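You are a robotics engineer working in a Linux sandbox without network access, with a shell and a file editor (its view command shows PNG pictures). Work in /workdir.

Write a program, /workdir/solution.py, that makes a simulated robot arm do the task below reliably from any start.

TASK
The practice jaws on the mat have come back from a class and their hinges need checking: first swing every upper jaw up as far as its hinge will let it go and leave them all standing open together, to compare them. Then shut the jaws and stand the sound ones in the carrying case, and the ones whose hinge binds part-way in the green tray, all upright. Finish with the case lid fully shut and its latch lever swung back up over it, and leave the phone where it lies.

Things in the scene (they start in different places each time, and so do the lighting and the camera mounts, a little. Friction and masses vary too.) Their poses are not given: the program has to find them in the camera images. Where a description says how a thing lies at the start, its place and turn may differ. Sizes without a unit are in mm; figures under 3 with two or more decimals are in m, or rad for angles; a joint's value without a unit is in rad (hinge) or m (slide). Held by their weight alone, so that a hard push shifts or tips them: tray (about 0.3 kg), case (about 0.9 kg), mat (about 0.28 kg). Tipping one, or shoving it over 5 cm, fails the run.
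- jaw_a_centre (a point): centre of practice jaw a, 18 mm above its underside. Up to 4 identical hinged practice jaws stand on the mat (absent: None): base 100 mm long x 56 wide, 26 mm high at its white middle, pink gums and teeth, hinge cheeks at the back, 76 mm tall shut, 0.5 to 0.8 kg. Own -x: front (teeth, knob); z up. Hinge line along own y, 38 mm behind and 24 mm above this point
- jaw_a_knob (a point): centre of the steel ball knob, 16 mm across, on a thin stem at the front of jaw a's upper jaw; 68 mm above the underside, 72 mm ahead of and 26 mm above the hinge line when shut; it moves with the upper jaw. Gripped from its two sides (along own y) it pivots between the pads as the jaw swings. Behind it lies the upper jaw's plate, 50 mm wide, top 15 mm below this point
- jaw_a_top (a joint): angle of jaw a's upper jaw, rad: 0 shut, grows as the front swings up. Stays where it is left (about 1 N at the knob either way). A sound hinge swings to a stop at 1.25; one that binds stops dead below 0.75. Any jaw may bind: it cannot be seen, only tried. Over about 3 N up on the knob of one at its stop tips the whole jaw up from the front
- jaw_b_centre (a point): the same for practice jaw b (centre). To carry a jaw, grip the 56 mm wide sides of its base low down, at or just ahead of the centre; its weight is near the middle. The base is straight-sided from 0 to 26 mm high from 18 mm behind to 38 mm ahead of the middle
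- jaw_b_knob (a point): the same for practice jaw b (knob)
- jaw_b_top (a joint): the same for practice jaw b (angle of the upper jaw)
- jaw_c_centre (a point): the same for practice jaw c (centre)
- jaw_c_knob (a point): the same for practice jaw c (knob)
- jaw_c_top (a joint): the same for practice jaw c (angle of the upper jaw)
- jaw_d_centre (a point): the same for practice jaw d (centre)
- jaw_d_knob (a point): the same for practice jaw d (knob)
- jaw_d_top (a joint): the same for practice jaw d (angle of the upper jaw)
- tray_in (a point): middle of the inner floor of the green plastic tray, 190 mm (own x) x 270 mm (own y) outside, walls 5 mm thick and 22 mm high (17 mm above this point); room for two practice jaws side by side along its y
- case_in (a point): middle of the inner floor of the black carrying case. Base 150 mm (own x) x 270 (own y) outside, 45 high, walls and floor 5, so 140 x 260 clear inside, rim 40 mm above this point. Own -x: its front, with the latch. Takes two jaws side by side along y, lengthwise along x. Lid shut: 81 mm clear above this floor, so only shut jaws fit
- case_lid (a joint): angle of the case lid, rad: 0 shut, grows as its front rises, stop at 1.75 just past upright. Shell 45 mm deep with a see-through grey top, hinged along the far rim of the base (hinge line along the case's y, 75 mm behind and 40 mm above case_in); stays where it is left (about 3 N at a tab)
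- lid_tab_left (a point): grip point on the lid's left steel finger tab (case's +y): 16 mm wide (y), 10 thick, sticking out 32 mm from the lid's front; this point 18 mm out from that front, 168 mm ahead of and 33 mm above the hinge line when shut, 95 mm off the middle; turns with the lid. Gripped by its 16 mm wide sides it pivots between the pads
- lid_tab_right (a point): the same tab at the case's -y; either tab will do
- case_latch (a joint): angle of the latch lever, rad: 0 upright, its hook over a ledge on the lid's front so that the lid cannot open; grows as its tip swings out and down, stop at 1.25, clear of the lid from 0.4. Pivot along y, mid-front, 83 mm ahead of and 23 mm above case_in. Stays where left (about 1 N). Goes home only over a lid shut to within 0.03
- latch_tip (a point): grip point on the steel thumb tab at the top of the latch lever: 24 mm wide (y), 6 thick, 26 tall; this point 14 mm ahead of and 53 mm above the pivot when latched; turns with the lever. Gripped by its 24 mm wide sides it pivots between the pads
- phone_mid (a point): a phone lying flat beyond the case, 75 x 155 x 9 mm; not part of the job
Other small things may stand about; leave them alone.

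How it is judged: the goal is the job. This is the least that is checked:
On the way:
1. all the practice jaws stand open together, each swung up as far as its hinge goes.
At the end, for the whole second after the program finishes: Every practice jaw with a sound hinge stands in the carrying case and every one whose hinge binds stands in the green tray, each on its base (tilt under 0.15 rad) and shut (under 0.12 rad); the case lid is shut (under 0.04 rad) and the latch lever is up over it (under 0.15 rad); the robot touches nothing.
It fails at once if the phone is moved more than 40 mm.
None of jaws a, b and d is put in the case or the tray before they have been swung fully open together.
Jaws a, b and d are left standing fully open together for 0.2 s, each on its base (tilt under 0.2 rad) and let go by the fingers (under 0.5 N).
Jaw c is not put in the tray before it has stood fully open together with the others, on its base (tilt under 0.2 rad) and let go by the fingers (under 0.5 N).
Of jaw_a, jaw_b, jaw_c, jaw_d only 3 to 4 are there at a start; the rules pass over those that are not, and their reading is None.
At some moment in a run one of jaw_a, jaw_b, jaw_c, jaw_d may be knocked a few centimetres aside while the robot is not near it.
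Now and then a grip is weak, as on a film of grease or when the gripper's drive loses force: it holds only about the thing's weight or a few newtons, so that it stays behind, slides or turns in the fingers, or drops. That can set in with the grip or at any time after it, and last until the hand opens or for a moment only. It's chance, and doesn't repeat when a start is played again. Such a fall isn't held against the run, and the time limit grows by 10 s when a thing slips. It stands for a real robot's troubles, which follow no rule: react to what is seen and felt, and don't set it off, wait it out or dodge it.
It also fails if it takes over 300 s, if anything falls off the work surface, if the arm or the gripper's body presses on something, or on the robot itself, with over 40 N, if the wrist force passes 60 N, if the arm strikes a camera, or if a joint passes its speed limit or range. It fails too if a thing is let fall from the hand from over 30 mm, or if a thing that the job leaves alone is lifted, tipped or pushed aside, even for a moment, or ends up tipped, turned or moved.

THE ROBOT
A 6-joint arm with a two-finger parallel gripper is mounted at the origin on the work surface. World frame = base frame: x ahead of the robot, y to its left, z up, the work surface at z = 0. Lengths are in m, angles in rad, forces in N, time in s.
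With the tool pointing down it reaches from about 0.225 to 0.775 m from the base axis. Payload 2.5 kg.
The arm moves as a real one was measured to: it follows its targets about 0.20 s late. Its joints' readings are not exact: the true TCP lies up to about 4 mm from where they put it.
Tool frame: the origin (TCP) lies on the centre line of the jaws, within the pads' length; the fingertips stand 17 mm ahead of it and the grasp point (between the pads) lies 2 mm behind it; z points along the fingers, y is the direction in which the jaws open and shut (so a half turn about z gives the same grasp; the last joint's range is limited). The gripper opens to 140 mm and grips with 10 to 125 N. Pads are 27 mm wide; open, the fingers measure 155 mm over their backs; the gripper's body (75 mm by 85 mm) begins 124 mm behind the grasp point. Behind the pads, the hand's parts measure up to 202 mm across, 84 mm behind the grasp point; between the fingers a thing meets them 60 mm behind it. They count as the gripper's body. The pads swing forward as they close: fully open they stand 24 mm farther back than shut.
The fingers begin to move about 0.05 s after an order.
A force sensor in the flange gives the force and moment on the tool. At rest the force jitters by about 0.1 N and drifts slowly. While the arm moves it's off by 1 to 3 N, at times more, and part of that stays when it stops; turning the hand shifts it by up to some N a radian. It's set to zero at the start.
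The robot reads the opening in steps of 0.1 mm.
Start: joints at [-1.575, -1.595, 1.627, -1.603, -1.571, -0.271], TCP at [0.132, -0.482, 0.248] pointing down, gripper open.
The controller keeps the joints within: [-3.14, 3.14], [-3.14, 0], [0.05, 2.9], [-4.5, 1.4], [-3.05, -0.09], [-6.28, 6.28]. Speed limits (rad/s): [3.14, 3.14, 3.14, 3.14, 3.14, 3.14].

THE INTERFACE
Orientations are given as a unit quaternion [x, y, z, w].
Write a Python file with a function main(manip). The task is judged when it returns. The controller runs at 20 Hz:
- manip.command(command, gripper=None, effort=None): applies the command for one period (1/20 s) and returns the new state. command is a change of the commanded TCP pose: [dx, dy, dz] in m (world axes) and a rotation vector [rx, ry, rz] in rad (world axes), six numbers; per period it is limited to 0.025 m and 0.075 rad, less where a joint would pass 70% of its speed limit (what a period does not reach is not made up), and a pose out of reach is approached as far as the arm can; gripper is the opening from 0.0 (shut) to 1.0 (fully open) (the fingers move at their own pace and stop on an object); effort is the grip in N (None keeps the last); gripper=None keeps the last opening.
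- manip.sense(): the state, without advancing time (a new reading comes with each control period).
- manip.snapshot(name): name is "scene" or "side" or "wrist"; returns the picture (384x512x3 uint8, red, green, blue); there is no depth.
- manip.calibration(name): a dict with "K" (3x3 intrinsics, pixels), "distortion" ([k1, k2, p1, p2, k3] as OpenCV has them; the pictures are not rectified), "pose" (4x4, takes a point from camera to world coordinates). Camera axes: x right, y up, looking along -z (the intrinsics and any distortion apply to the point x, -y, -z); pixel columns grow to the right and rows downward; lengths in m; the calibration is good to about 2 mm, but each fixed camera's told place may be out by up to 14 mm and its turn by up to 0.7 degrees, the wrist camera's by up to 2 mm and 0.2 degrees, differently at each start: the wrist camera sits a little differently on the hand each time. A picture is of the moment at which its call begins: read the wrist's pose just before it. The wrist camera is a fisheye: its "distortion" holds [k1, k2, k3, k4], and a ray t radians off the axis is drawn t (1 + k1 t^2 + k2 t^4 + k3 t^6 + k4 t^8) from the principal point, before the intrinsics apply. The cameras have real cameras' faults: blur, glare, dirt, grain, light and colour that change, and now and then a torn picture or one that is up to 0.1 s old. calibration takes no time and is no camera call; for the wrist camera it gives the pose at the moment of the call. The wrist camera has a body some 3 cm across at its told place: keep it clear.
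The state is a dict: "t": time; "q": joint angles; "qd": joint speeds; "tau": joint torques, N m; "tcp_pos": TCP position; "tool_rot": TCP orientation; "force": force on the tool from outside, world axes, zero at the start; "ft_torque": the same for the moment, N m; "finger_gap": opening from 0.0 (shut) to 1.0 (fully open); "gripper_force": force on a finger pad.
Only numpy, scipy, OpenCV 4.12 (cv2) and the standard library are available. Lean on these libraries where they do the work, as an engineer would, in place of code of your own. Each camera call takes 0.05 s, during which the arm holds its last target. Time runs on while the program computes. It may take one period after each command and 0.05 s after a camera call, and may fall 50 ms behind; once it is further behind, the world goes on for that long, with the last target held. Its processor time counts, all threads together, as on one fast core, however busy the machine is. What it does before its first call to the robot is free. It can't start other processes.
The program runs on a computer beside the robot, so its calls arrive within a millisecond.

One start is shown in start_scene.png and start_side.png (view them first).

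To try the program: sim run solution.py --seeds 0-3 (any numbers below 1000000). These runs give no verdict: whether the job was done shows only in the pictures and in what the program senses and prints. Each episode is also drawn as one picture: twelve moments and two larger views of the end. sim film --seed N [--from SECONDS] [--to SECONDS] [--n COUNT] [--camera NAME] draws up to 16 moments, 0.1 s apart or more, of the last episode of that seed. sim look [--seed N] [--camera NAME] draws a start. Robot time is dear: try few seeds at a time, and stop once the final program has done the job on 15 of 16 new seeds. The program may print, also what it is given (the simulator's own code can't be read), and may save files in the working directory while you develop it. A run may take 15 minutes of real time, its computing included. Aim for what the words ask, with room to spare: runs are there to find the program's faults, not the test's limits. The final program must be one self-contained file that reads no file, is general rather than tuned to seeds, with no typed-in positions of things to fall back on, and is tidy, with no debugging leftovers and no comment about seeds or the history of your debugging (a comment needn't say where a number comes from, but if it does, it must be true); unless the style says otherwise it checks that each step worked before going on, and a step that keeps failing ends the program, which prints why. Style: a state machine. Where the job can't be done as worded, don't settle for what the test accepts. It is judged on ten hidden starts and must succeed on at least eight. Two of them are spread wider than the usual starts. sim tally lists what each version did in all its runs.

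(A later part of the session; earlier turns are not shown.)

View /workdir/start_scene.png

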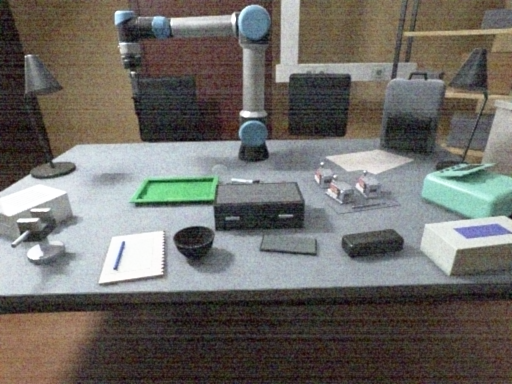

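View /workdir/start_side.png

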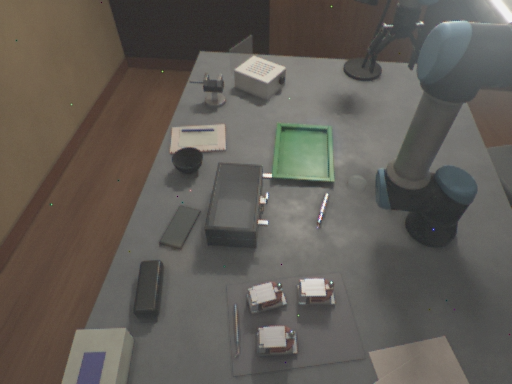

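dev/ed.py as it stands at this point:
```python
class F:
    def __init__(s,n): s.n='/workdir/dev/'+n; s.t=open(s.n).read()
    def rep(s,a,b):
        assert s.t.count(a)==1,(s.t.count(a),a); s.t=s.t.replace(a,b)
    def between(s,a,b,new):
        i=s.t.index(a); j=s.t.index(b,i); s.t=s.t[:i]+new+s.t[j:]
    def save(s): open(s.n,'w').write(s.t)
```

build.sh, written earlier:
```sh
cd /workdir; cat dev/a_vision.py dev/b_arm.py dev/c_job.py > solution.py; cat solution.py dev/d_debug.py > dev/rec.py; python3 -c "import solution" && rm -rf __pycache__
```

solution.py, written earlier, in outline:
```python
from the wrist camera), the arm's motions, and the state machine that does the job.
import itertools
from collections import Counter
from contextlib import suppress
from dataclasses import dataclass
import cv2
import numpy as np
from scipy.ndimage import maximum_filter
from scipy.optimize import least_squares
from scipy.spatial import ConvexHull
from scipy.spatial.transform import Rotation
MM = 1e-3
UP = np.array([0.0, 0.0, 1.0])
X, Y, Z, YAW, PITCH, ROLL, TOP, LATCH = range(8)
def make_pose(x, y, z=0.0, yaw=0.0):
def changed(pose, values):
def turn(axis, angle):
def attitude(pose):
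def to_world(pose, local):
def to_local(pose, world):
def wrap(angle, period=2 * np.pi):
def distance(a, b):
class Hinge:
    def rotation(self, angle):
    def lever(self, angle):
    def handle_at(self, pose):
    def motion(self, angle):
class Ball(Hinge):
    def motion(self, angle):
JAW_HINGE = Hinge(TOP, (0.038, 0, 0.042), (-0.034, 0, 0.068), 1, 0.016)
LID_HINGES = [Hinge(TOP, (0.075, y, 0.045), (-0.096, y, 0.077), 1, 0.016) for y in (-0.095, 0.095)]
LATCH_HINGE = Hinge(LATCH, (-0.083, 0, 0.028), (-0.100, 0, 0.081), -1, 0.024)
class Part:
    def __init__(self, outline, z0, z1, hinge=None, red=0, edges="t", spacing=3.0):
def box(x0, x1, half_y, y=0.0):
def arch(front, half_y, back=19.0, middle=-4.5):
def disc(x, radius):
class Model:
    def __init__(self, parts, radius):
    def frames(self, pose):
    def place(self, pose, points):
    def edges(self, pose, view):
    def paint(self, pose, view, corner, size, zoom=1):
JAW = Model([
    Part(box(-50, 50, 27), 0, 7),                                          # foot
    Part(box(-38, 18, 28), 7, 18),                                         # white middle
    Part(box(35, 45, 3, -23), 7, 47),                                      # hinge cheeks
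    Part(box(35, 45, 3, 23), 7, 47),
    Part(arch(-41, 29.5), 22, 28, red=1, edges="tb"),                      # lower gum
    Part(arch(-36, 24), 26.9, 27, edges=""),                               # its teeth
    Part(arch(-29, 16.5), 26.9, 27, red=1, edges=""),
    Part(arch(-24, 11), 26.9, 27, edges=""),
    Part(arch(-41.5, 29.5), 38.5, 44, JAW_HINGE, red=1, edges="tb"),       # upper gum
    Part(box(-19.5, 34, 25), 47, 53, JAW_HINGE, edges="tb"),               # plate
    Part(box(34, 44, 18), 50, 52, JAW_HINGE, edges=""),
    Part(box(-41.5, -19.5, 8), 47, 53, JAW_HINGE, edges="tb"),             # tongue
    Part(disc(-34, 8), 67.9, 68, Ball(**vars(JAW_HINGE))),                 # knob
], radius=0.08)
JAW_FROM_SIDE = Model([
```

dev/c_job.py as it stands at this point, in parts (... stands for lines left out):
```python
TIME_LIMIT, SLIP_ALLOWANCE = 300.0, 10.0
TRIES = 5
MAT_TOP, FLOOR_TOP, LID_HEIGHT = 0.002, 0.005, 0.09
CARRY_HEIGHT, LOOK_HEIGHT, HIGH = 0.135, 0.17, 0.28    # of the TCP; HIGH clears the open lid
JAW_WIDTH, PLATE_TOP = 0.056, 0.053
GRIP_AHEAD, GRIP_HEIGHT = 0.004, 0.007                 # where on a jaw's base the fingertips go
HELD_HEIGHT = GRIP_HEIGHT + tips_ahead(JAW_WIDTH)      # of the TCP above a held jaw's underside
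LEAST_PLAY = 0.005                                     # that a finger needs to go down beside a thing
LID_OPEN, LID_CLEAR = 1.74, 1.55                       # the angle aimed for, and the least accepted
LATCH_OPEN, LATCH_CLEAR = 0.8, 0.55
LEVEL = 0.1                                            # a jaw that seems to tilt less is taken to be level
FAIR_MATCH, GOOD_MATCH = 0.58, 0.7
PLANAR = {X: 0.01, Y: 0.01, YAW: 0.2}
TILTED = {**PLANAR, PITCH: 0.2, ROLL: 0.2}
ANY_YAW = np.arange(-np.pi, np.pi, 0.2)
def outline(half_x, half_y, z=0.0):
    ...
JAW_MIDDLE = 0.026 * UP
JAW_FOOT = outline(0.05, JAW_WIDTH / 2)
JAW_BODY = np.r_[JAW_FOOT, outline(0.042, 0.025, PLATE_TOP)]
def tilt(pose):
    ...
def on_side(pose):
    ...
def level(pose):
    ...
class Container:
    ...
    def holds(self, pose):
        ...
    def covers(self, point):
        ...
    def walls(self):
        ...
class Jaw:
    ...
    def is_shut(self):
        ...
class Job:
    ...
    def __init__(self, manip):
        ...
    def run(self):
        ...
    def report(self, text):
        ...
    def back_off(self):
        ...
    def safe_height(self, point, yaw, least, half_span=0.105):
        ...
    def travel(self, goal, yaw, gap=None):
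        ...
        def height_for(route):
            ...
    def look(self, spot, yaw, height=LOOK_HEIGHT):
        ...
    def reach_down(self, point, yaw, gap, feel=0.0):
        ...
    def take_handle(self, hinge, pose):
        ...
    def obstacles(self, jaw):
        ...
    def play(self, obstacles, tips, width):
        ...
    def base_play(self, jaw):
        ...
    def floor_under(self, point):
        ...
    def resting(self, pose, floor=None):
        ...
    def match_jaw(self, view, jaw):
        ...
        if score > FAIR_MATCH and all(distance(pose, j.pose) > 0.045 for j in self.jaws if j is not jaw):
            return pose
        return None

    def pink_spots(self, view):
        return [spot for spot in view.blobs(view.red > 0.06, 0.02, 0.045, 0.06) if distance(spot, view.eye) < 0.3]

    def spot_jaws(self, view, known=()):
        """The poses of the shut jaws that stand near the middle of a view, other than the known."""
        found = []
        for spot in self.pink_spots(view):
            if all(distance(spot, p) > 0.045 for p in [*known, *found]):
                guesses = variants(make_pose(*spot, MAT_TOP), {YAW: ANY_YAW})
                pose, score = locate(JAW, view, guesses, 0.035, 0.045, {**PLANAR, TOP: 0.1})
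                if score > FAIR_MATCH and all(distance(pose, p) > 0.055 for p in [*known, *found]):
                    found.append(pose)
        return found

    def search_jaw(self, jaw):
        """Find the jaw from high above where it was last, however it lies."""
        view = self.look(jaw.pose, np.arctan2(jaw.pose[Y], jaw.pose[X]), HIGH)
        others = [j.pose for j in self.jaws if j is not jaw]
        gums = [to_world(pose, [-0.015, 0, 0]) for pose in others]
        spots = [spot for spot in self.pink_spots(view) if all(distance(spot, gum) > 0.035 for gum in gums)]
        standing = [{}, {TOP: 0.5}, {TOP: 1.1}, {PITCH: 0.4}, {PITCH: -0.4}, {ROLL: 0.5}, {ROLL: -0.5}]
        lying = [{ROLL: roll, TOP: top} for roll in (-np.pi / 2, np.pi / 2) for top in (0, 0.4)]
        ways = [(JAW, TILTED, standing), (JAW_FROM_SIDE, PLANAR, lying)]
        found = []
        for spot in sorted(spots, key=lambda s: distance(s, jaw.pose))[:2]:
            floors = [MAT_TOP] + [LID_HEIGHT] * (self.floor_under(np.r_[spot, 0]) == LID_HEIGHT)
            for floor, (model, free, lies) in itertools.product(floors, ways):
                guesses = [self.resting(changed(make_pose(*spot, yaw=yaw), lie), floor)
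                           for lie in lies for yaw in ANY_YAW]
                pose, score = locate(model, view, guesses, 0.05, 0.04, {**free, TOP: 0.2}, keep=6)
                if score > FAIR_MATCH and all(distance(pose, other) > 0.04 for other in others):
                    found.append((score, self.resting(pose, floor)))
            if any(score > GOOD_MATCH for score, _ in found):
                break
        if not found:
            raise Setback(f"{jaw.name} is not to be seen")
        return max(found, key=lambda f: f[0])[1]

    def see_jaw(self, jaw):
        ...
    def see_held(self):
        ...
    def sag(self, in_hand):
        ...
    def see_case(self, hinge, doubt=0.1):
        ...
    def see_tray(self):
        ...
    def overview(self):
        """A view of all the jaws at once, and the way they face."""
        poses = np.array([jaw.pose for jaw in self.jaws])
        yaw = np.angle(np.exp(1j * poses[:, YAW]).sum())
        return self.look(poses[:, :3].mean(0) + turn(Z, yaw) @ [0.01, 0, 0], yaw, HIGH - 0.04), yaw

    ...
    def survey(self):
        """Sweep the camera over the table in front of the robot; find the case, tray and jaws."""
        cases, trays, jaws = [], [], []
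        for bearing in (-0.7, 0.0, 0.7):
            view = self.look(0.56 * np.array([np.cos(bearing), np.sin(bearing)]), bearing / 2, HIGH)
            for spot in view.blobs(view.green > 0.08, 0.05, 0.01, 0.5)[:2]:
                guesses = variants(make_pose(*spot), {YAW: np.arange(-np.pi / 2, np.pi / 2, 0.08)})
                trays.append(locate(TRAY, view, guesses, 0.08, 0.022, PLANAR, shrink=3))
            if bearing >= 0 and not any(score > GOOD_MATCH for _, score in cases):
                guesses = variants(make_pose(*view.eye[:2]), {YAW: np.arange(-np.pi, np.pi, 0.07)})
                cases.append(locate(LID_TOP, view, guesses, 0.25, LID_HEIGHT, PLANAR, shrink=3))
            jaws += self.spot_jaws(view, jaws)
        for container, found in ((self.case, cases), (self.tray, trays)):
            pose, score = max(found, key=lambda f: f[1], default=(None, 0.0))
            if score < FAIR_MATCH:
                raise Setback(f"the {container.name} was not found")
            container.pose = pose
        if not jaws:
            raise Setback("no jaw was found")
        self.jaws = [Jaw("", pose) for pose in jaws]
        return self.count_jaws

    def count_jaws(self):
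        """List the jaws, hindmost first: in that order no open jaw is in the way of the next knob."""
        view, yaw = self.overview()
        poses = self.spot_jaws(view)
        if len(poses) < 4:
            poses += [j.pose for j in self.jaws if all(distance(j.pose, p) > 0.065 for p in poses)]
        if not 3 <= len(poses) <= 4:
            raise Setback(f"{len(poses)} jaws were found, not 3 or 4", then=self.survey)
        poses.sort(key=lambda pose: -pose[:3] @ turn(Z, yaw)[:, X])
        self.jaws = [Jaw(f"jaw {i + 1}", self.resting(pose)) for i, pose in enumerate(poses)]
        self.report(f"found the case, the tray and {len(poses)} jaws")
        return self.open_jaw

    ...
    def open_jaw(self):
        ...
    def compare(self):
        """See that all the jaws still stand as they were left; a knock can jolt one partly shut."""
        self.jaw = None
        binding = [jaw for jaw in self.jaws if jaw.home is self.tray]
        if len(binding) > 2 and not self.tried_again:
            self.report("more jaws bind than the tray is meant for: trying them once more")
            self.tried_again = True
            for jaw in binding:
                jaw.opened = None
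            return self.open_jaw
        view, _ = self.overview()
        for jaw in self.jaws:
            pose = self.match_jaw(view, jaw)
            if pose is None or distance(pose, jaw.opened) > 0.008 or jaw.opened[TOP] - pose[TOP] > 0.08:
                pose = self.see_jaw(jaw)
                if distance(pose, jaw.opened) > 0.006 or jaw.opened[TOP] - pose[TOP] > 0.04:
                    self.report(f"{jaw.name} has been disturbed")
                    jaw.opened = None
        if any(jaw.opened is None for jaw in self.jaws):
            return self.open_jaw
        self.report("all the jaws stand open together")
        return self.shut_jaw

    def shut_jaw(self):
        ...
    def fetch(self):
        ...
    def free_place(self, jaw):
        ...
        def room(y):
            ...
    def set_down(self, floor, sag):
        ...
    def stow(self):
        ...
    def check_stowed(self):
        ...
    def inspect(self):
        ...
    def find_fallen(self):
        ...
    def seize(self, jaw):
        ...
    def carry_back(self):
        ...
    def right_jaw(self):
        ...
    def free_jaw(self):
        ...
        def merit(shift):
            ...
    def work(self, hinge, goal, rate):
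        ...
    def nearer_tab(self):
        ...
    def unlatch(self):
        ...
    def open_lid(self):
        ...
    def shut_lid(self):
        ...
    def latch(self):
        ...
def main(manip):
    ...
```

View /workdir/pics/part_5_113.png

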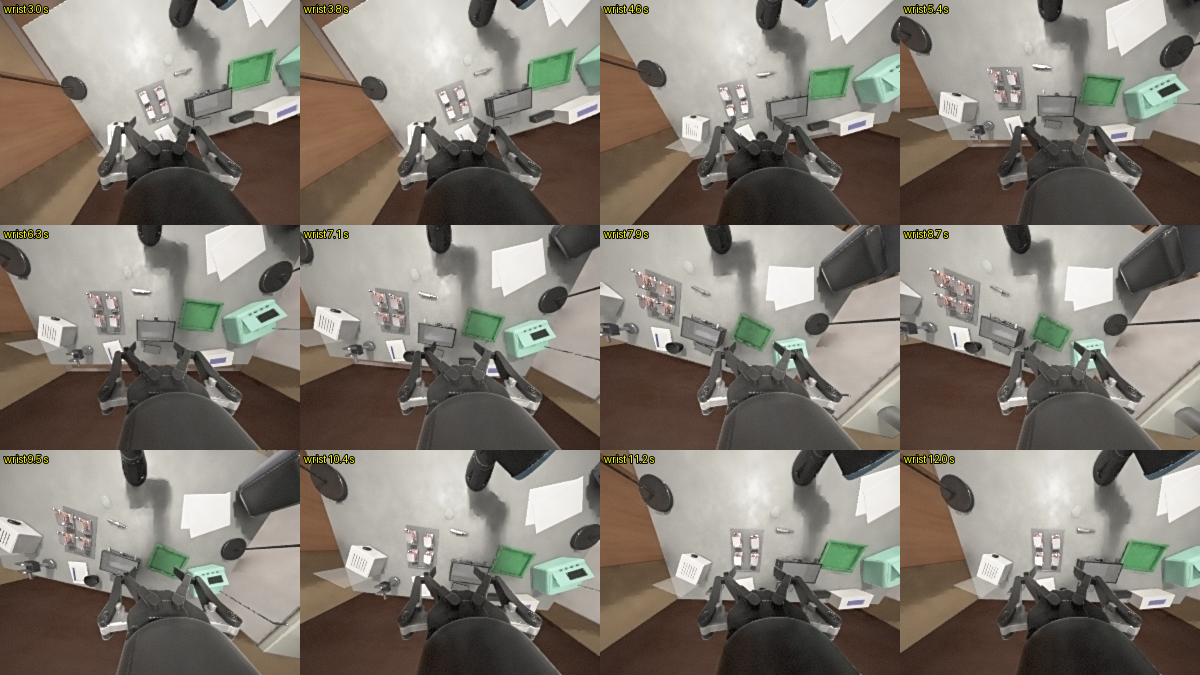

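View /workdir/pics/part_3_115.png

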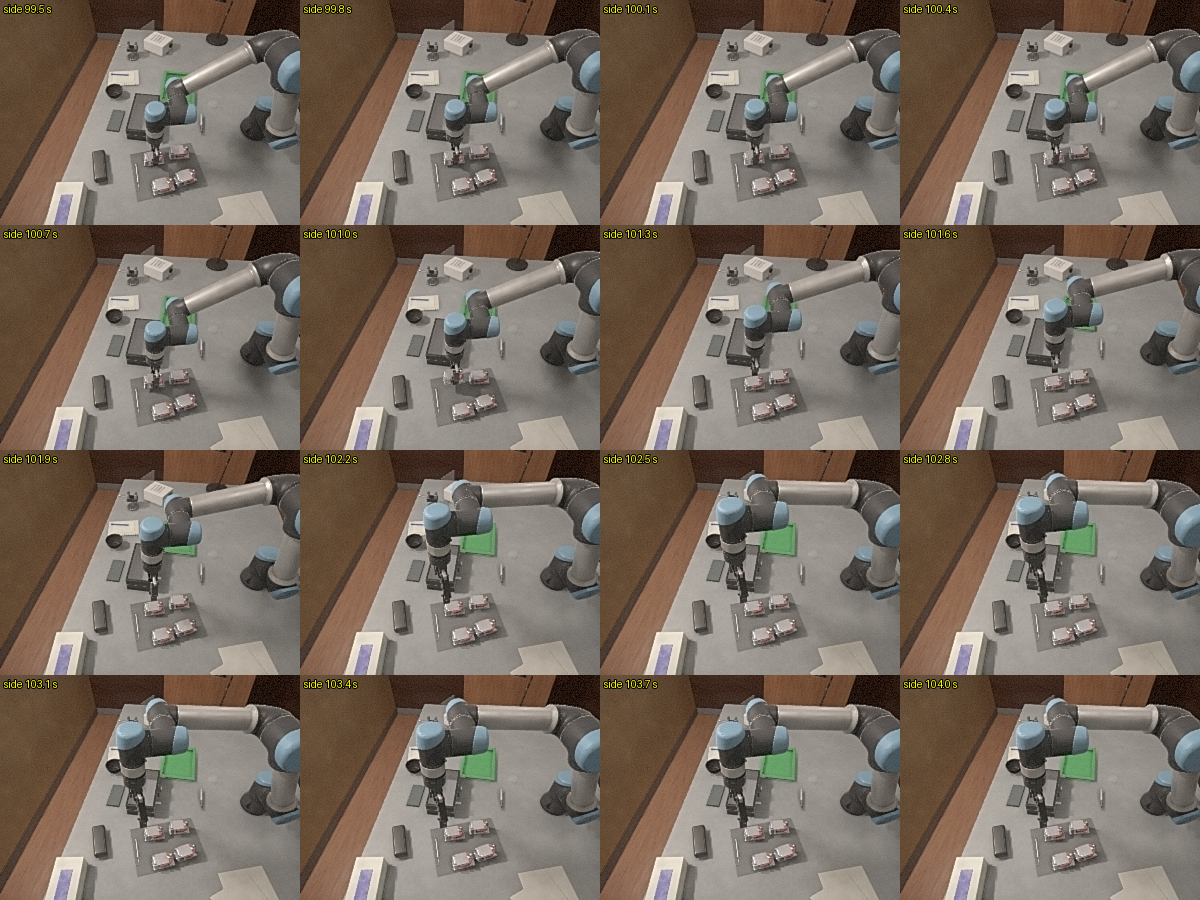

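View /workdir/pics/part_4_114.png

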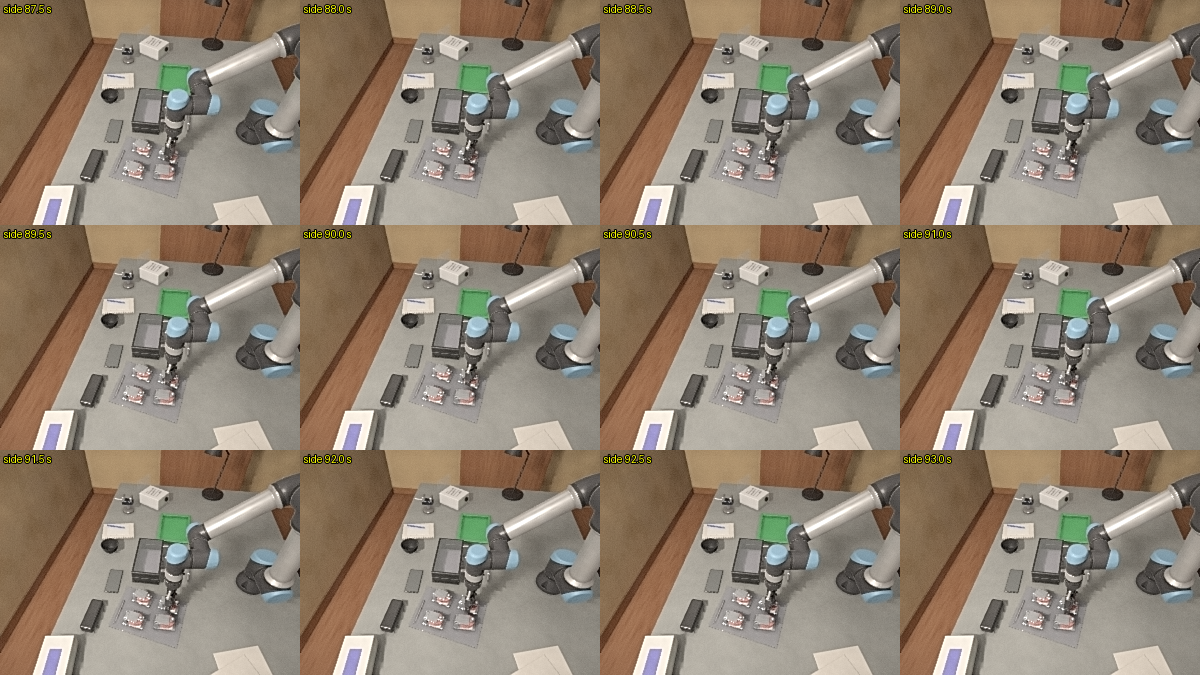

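```bash
cd /workdir && cp solution.py dev/solution_v1.py; (cat dev/rec.py; echo "Job.open_jaw=lambda s:None") > dev/count.py; sim run dev/count.py --seeds 113; cat dev/vis.py; ls data | wc -l; f=$(ls -t data/r_*.pkl | head -1); python - $f <<'E'
import pickle,sys
R=pickle.load(open(sys.argv[1],'rb'))
for v,n,p,s in R['fits']: print(v,n,p.round(3)[[0,1,3,6]],round(s,2))
E
```

```text
seed 113: ran (13.98 s, 1.93 s of it while the program computed)
  peaks (forces smoothed over 0.04 s; joint_speed as a share of its limit): {'wrist_N': 1.15, 'joint_speed': 0.5}
  printed:
      11.9 s  found the case, the tray and 3 jaws
      11.9 s  done
    /workdir/data/r_6d7310.pkl
seed 113 drawn, picture: /workdir/pics/film_50_113.png
1 run
import sys,pickle,time;sys.path.insert(0,'/workdir/dev')
import numpy as np,cv2
from plot import grid,plot
np.set_printoptions(precision=4,suppress=True,linewidth=160)
def overlay(model,view,pose,f=5,half=60,txt='',z=0.04):
    c=np.round(view.project(np.r_[pose[:2],pose[2]+z])).astype(int)-half
    L=view.layers;M=np.float32([[f,0,-c[0]*f],[0,f,-c[1]*f]])
    w=cv2.warpAffine(L,M,(int(2*half*f),)*2,flags=cv2.INTER_CUBIC)
    g=w[...,0]*125;r=w[...,1]*60
    im=np.dstack([g-r*.5,g-r*.5,g+r]).clip(0,255).astype(np.uint8)
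    s,p,n,ch=model.edges(pose,view)
    for q,k in zip(p,ch): cv2.circle(im,tuple(np.round((q-c)*f).astype(int).tolist()),1,(0,255,255) if k==0 else (255,80,0),-1)
    for i,t in enumerate(txt.split('\n')): cv2.putText(im,t,(3,14+15*i),0,.45,(0,255,0))
    return im
32
0 JAW [ 0.437 -0.395 -2.981  0.02 ] 0.4
0 JAW [ 0.533 -0.271 -0.101  0.031] 0.8
0 JAW [ 0.403 -0.399  0.106  0.044] 0.75
0 JAW [ 0.412 -0.274  0.082  0.049] 0.82
0 JAW [ 0.575 -0.081  0.01  -0.174] 0.39
1 TRAY [ 0.505  0.444 -0.098  0.   ] 0.69
1 LID_TOP [ 0.609  0.039 -0.04   0.   ] 0.77
2 TRAY [ 0.5    0.394 -0.099  0.   ] 0.87
3 JAW [ 0.441 -0.395 -3.012  0.113] 0.38
3 JAW [ 0.533 -0.272 -0.099  0.027] 0.8
3 JAW [ 0.403 -0.4    0.099  0.035] 0.74
3 JAW [ 0.412 -0.274  0.088  0.061] 0.78
```

```bash
cd /workdir && cat > dev/blob.py <<'E'
from vis import *
sys.path.insert(0,'/workdir')
import solution as S
R=pickle.load(open(sys.argv[1],'rb'));ims=[]
for k in map(int,sys.argv[2:]):
    v=S.View(*R['views'][k]); sp=S.Job.pink_spots(None,v)
    c=np.round(v.project(np.r_[np.mean(sp[:3],0),0.045])).astype(int)-110
    M=np.float32([[3,0,-c[0]*3],[0,3,-c[1]*3]])
    sm=cv2.GaussianBlur((v.red>0.06).astype(np.float32),(0,0),0.02*v.scale(0.045))
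    for L in (v.layers[...,0]*125,v.red*1200+40,sm*800):
        im=cv2.cvtColor(cv2.warpAffine(L,M,(660,660)).clip(0,255).astype(np.uint8),cv2.COLOR_GRAY2BGR)
        for s in sp: cv2.circle(im,tuple(((v.project(np.r_[s,0.045])-c)*3).astype(int).tolist()),5,(0,0,255),-1)
        ims.append(im)
    print(np.array(sp))
cv2.imwrite('/tmp/a.png',grid(ims,3))
E
python dev/blob.py data/r_6d7310.pkl 0 3
```

View /tmp/a.png

```text
[[ 0.474  -0.3927]
 [ 0.5093 -0.2797]
 [ 0.3752 -0.3997]
 [ 0.3893 -0.2868]
 [ 0.5517 -0.1174]]
[[ 0.4755 -0.388 ]
 [ 0.5076 -0.2789]
 [ 0.3792 -0.3944]
 [ 0.3857 -0.2789]]
```

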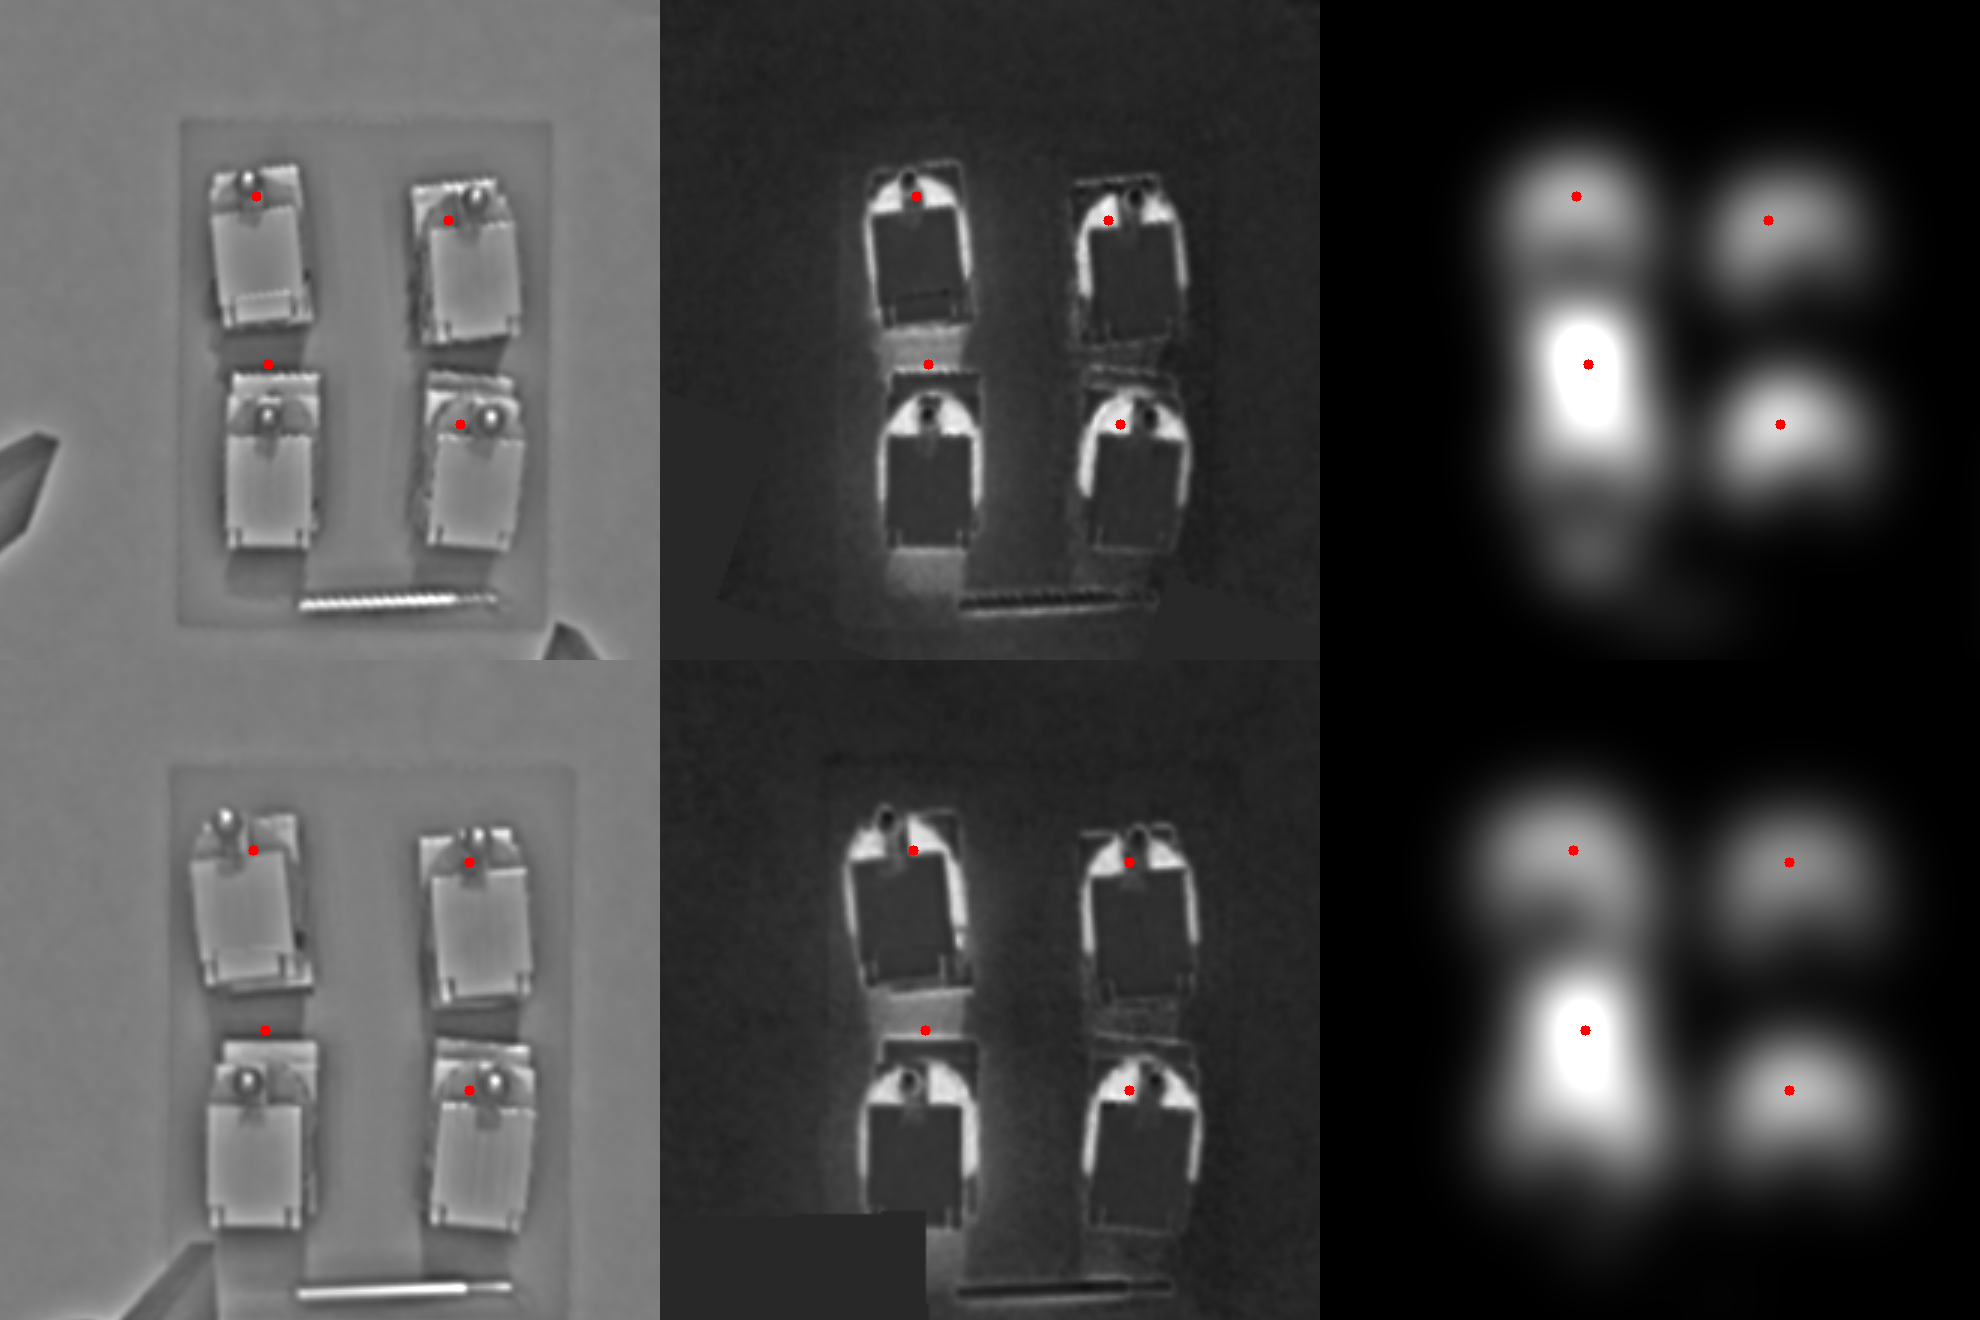

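```bash
cd /workdir && python - <<'E'
import sys; sys.path.insert(0,'dev')
from ed import F
f=F('c_job.py')
f.rep('''    def spot_jaws(self, view, known=()):
        """The poses of the shut jaws that stand near the middle of a view, other than the known."""
        found = []
        for spot in self.pink_spots(view):
''','''    def spot_jaws(self, view, spots, known=()):
        """The poses of the shut jaws that stand near any of the spots, other than the known."""
        found = []
        for spot in spots:
''')
f.rep('''    def search_jaw(self, jaw):''','''    def overlooked_jaws(self, view, known):
        """Comb the ground round the known jaws for more: a reddish shadow can put a pink spot wrong."""
        if len(known) >= MOST_JAWS:
            return []
        middle, steps = np.mean(known, axis=0)[:2], np.arange(-0.18, 0.181, 0.06)
        spots = [middle + shift for shift in itertools.product(steps, steps) if np.hypot(*shift) < 0.2]
        return self.spot_jaws(view, spots, known)

    def search_jaw(self, jaw):''')
f.rep("pose, score = locate(JAW, view, guesses, 0.035, 0.045, {**PLANAR, TOP: 0.1})","pose, score = locate(JAW, view, guesses, 0.045, 0.045, {**PLANAR, TOP: 0.1})")
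f.rep("jaws += self.spot_jaws(view, jaws)","jaws += self.spot_jaws(view, self.pink_spots(view), jaws)")
f.rep('''        poses = self.spot_jaws(view)
        if len(poses) < 4:
            poses += [j.pose for j in self.jaws if all(distance(j.pose, p) > 0.065 for p in poses)]
        if not 3 <= len(poses) <= 4:
            raise Setback(f"{len(poses)} jaws were found, not 3 or 4", then=self.survey)
''','''        poses = self.spot_jaws(view, self.pink_spots(view))
        if len(poses) < MOST_JAWS:
            poses += [j.pose for j in self.jaws if all(distance(j.pose, p) > 0.065 for p in poses)]
        poses += self.overlooked_jaws(view, poses)
        if not FEWEST_JAWS <= len(poses) <= MOST_JAWS:
            raise Setback(f"{len(poses)} jaws were found, not {FEWEST_JAWS} to {MOST_JAWS}", then=self.survey)
''')
f.rep('''        """See that all the jaws still stand as they were left; a knock can jolt one partly shut."""''',
'''        """See that all the jaws stand as they were left (a knock can jolt one partly shut), and that
        none has been overlooked."""''')
f.rep('''        if any(jaw.opened is None for jaw in self.jaws):
''','''        for pose in self.overlooked_jaws(view, [jaw.pose for jaw in self.jaws]):
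            self.jaws.append(Jaw(f"jaw {len(self.jaws) + 1}", self.resting(pose)))
            self.report("found one more jaw")
        if any(jaw.opened is None for jaw in self.jaws):
''')
f.rep("TRIES = 5\n","TRIES = 5\nFEWEST_JAWS, MOST_JAWS = 3, 4\n")
f.save()
E
sh dev/build.sh
cat > dev/comb.py <<'E'
from vis import *
sys.path.insert(0,'/workdir')
import solution as S, glob
from multiprocessing import Pool
def job(fn):
    R=pickle.load(open(fn,'rb')); J=S.Job.__new__(S.Job); out=[]
    scores=[]; lo=S.locate
    def loc(*a,**k):
        p,s=lo(*a,**k); scores.append((p,s)); return p,s
    S.locate=loc
    try:
        tv=np.array([v[2]['t'] for v in R['views']])
        for t,m in R.get('msgs',[]):
            k=int(np.searchsorted(tv,t+1e-6)-1)
            if m.startswith('found the'):
                v=S.View(*R['views'][k]); P=J.spot_jaws(v,J.pink_spots(v)); n0=len(P)
                P+=J.overlooked_jaws(v,P)
                S.MOST_JAWS=9; scores.clear(); t0=time.process_time(); extra=J.overlooked_jaws(v,P); dt=time.process_time()-t0
                fp=max([s for p,s in scores if all(S.distance(p,q)>0.055 for q in P)],default=0)
                rec=[]
                for i in range(len(P)):
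                    f=J.overlooked_jaws(v,P[:i]+P[i+1:]); rec.append(len(f)==1 and S.distance(f[0],P[i])<0.004 and abs(S.wrap(f[0][3]-P[i][3]))<0.1)
                S.MOST_JAWS=4
                out.append(f"{m[-7:]} spots {n0} total {len(P)} extra {len(extra)} best false {fp:.2f} dt {dt:.1f} refound {sum(rec)}/{len(rec)}")
            if m.startswith('all the jaws'):
                v=S.View(*R['views'][k]); K=[p for i,n,p,s in R['fits'] if i==k and s>0.58]
                if len(K)<3: continue
                S.MOST_JAWS=9; scores.clear(); extra=J.overlooked_jaws(v,K); S.MOST_JAWS=4
                fp=max([s for p,s in scores if all(S.distance(p,q)>0.055 for q in K)],default=0)
                out.append(f"open: {len(K)} extra {len(extra)} best false {fp:.2f}")
    except Exception as e: out.append(repr(e))
    S.locate=lo
    return fn[-10:-4]+' '+' | '.join(out)
with Pool(4) as p: print('\n'.join(p.map(job,sorted(glob.glob('/workdir/data/r_*.pkl')),1)))
E
OMP_NUM_THREADS=1 OPENBLAS_NUM_THREADS=1 python dev/comb.py
```

```text
060c10  4 jaws spots 4 total 4 extra 0 best false 0.34 dt 7.5 refound 4/4 | open: 4 extra 0 best false 0.57
0d2df9  4 jaws spots 4 total 4 extra 0 best false 0.42 dt 5.5 refound 4/4
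16df87  4 jaws spots 4 total 4 extra 0 best false 0.40 dt 6.4 refound 3/4 | open: 4 extra 0 best false 0.48
1d71b8  3 jaws spots 3 total 3 extra 0 best false 0.48 dt 5.9 refound 3/3 | open: 3 extra 0 best false 0.44
1e641e  4 jaws spots 4 total 4 extra 0 best false 0.37 dt 5.7 refound 1/4 | open: 4 extra 0 best false 0.48
25e1fd  4 jaws spots 4 total 4 extra 0 best false 0.41 dt 5.4 refound 4/4 | open: 4 extra 0 best false 0.41
2d90a1  4 jaws spots 4 total 4 extra 0 best false 0.42 dt 5.3 refound 4/4
315b5b  4 jaws spots 4 total 4 extra 0 best false 0.44 dt 7.1 refound 1/4 | open: 4 extra 0 best false 0.48
344127  4 jaws spots 4 total 4 extra 0 best false 0.35 dt 5.9 refound 4/4
41badd  3 jaws spots 3 total 3 extra 0 best false 0.41 dt 5.7 refound 2/3 | open: 3 extra 0 best false 0.46
67a4cb  4 jaws spots 4 total 4 extra 0 best false 0.41 dt 7.2 refound 4/4 | open: 4 extra 0 best false 0.48
6d7310  3 jaws spots 4 total 4 extra 0 best false 0.35 dt 6.2 refound 3/4
758c32  4 jaws spots 4 total 4 extra 0 best false 0.45 dt 6.3 refound 4/4 | open: 4 extra 0 best false 0.40
780e8d  4 jaws spots 4 total 4 extra 0 best false 0.42 dt 5.6 refound 4/4 | open: 4 extra 0 best false 0.38
7a383e  3 jaws spots 3 total 3 extra 0 best false 0.36 dt 5.8 refound 2/3 | open: 3 extra 0 best false 0.39
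875a0a  4 jaws spots 4 total 4 extra 0 best false 0.40 dt 4.6 refound 3/4 | open: 4 extra 0 best false 0.48
896d38  4 jaws spots 4 total 4 extra 0 best false 0.42 dt 5.1 refound 4/4
89ced4  4 jaws spots 4 total 4 extra 0 best false 0.41 dt 4.8 refound 4/4 | open: 4 extra 0 best false 0.51
935f5d  4 jaws spots 4 total 4 extra 0 best false 0.35 dt 5.8 refound 4/4
947474  3 jaws spots 3 total 3 extra 0 best false 0.36 dt 5.6 refound 2/3 | open: 3 extra 0 best false 0.41
a2e2d1  4 jaws spots 4 total 4 extra 0 best false 0.36 dt 5.7 refound 4/4
a6c051  4 jaws spots 4 total 4 extra 0 best false 0.34 dt 5.7 refound 4/4
a90f63  3 jaws spots 3 total 3 extra 0 best false 0.45 dt 5.4 refound 3/3 | open: 3 extra 0 best false 0.44
ab86e9  4 jaws spots 4 total 4 extra 0 best false 0.44 dt 5.2 refound 4/4 | open: 4 extra 0 best false 0.53
ce9a27  3 jaws spots 3 total 3 extra 0 best false 0.37 dt 5.2 refound 3/3 | open: 5 extra 0 best false 0.33
```

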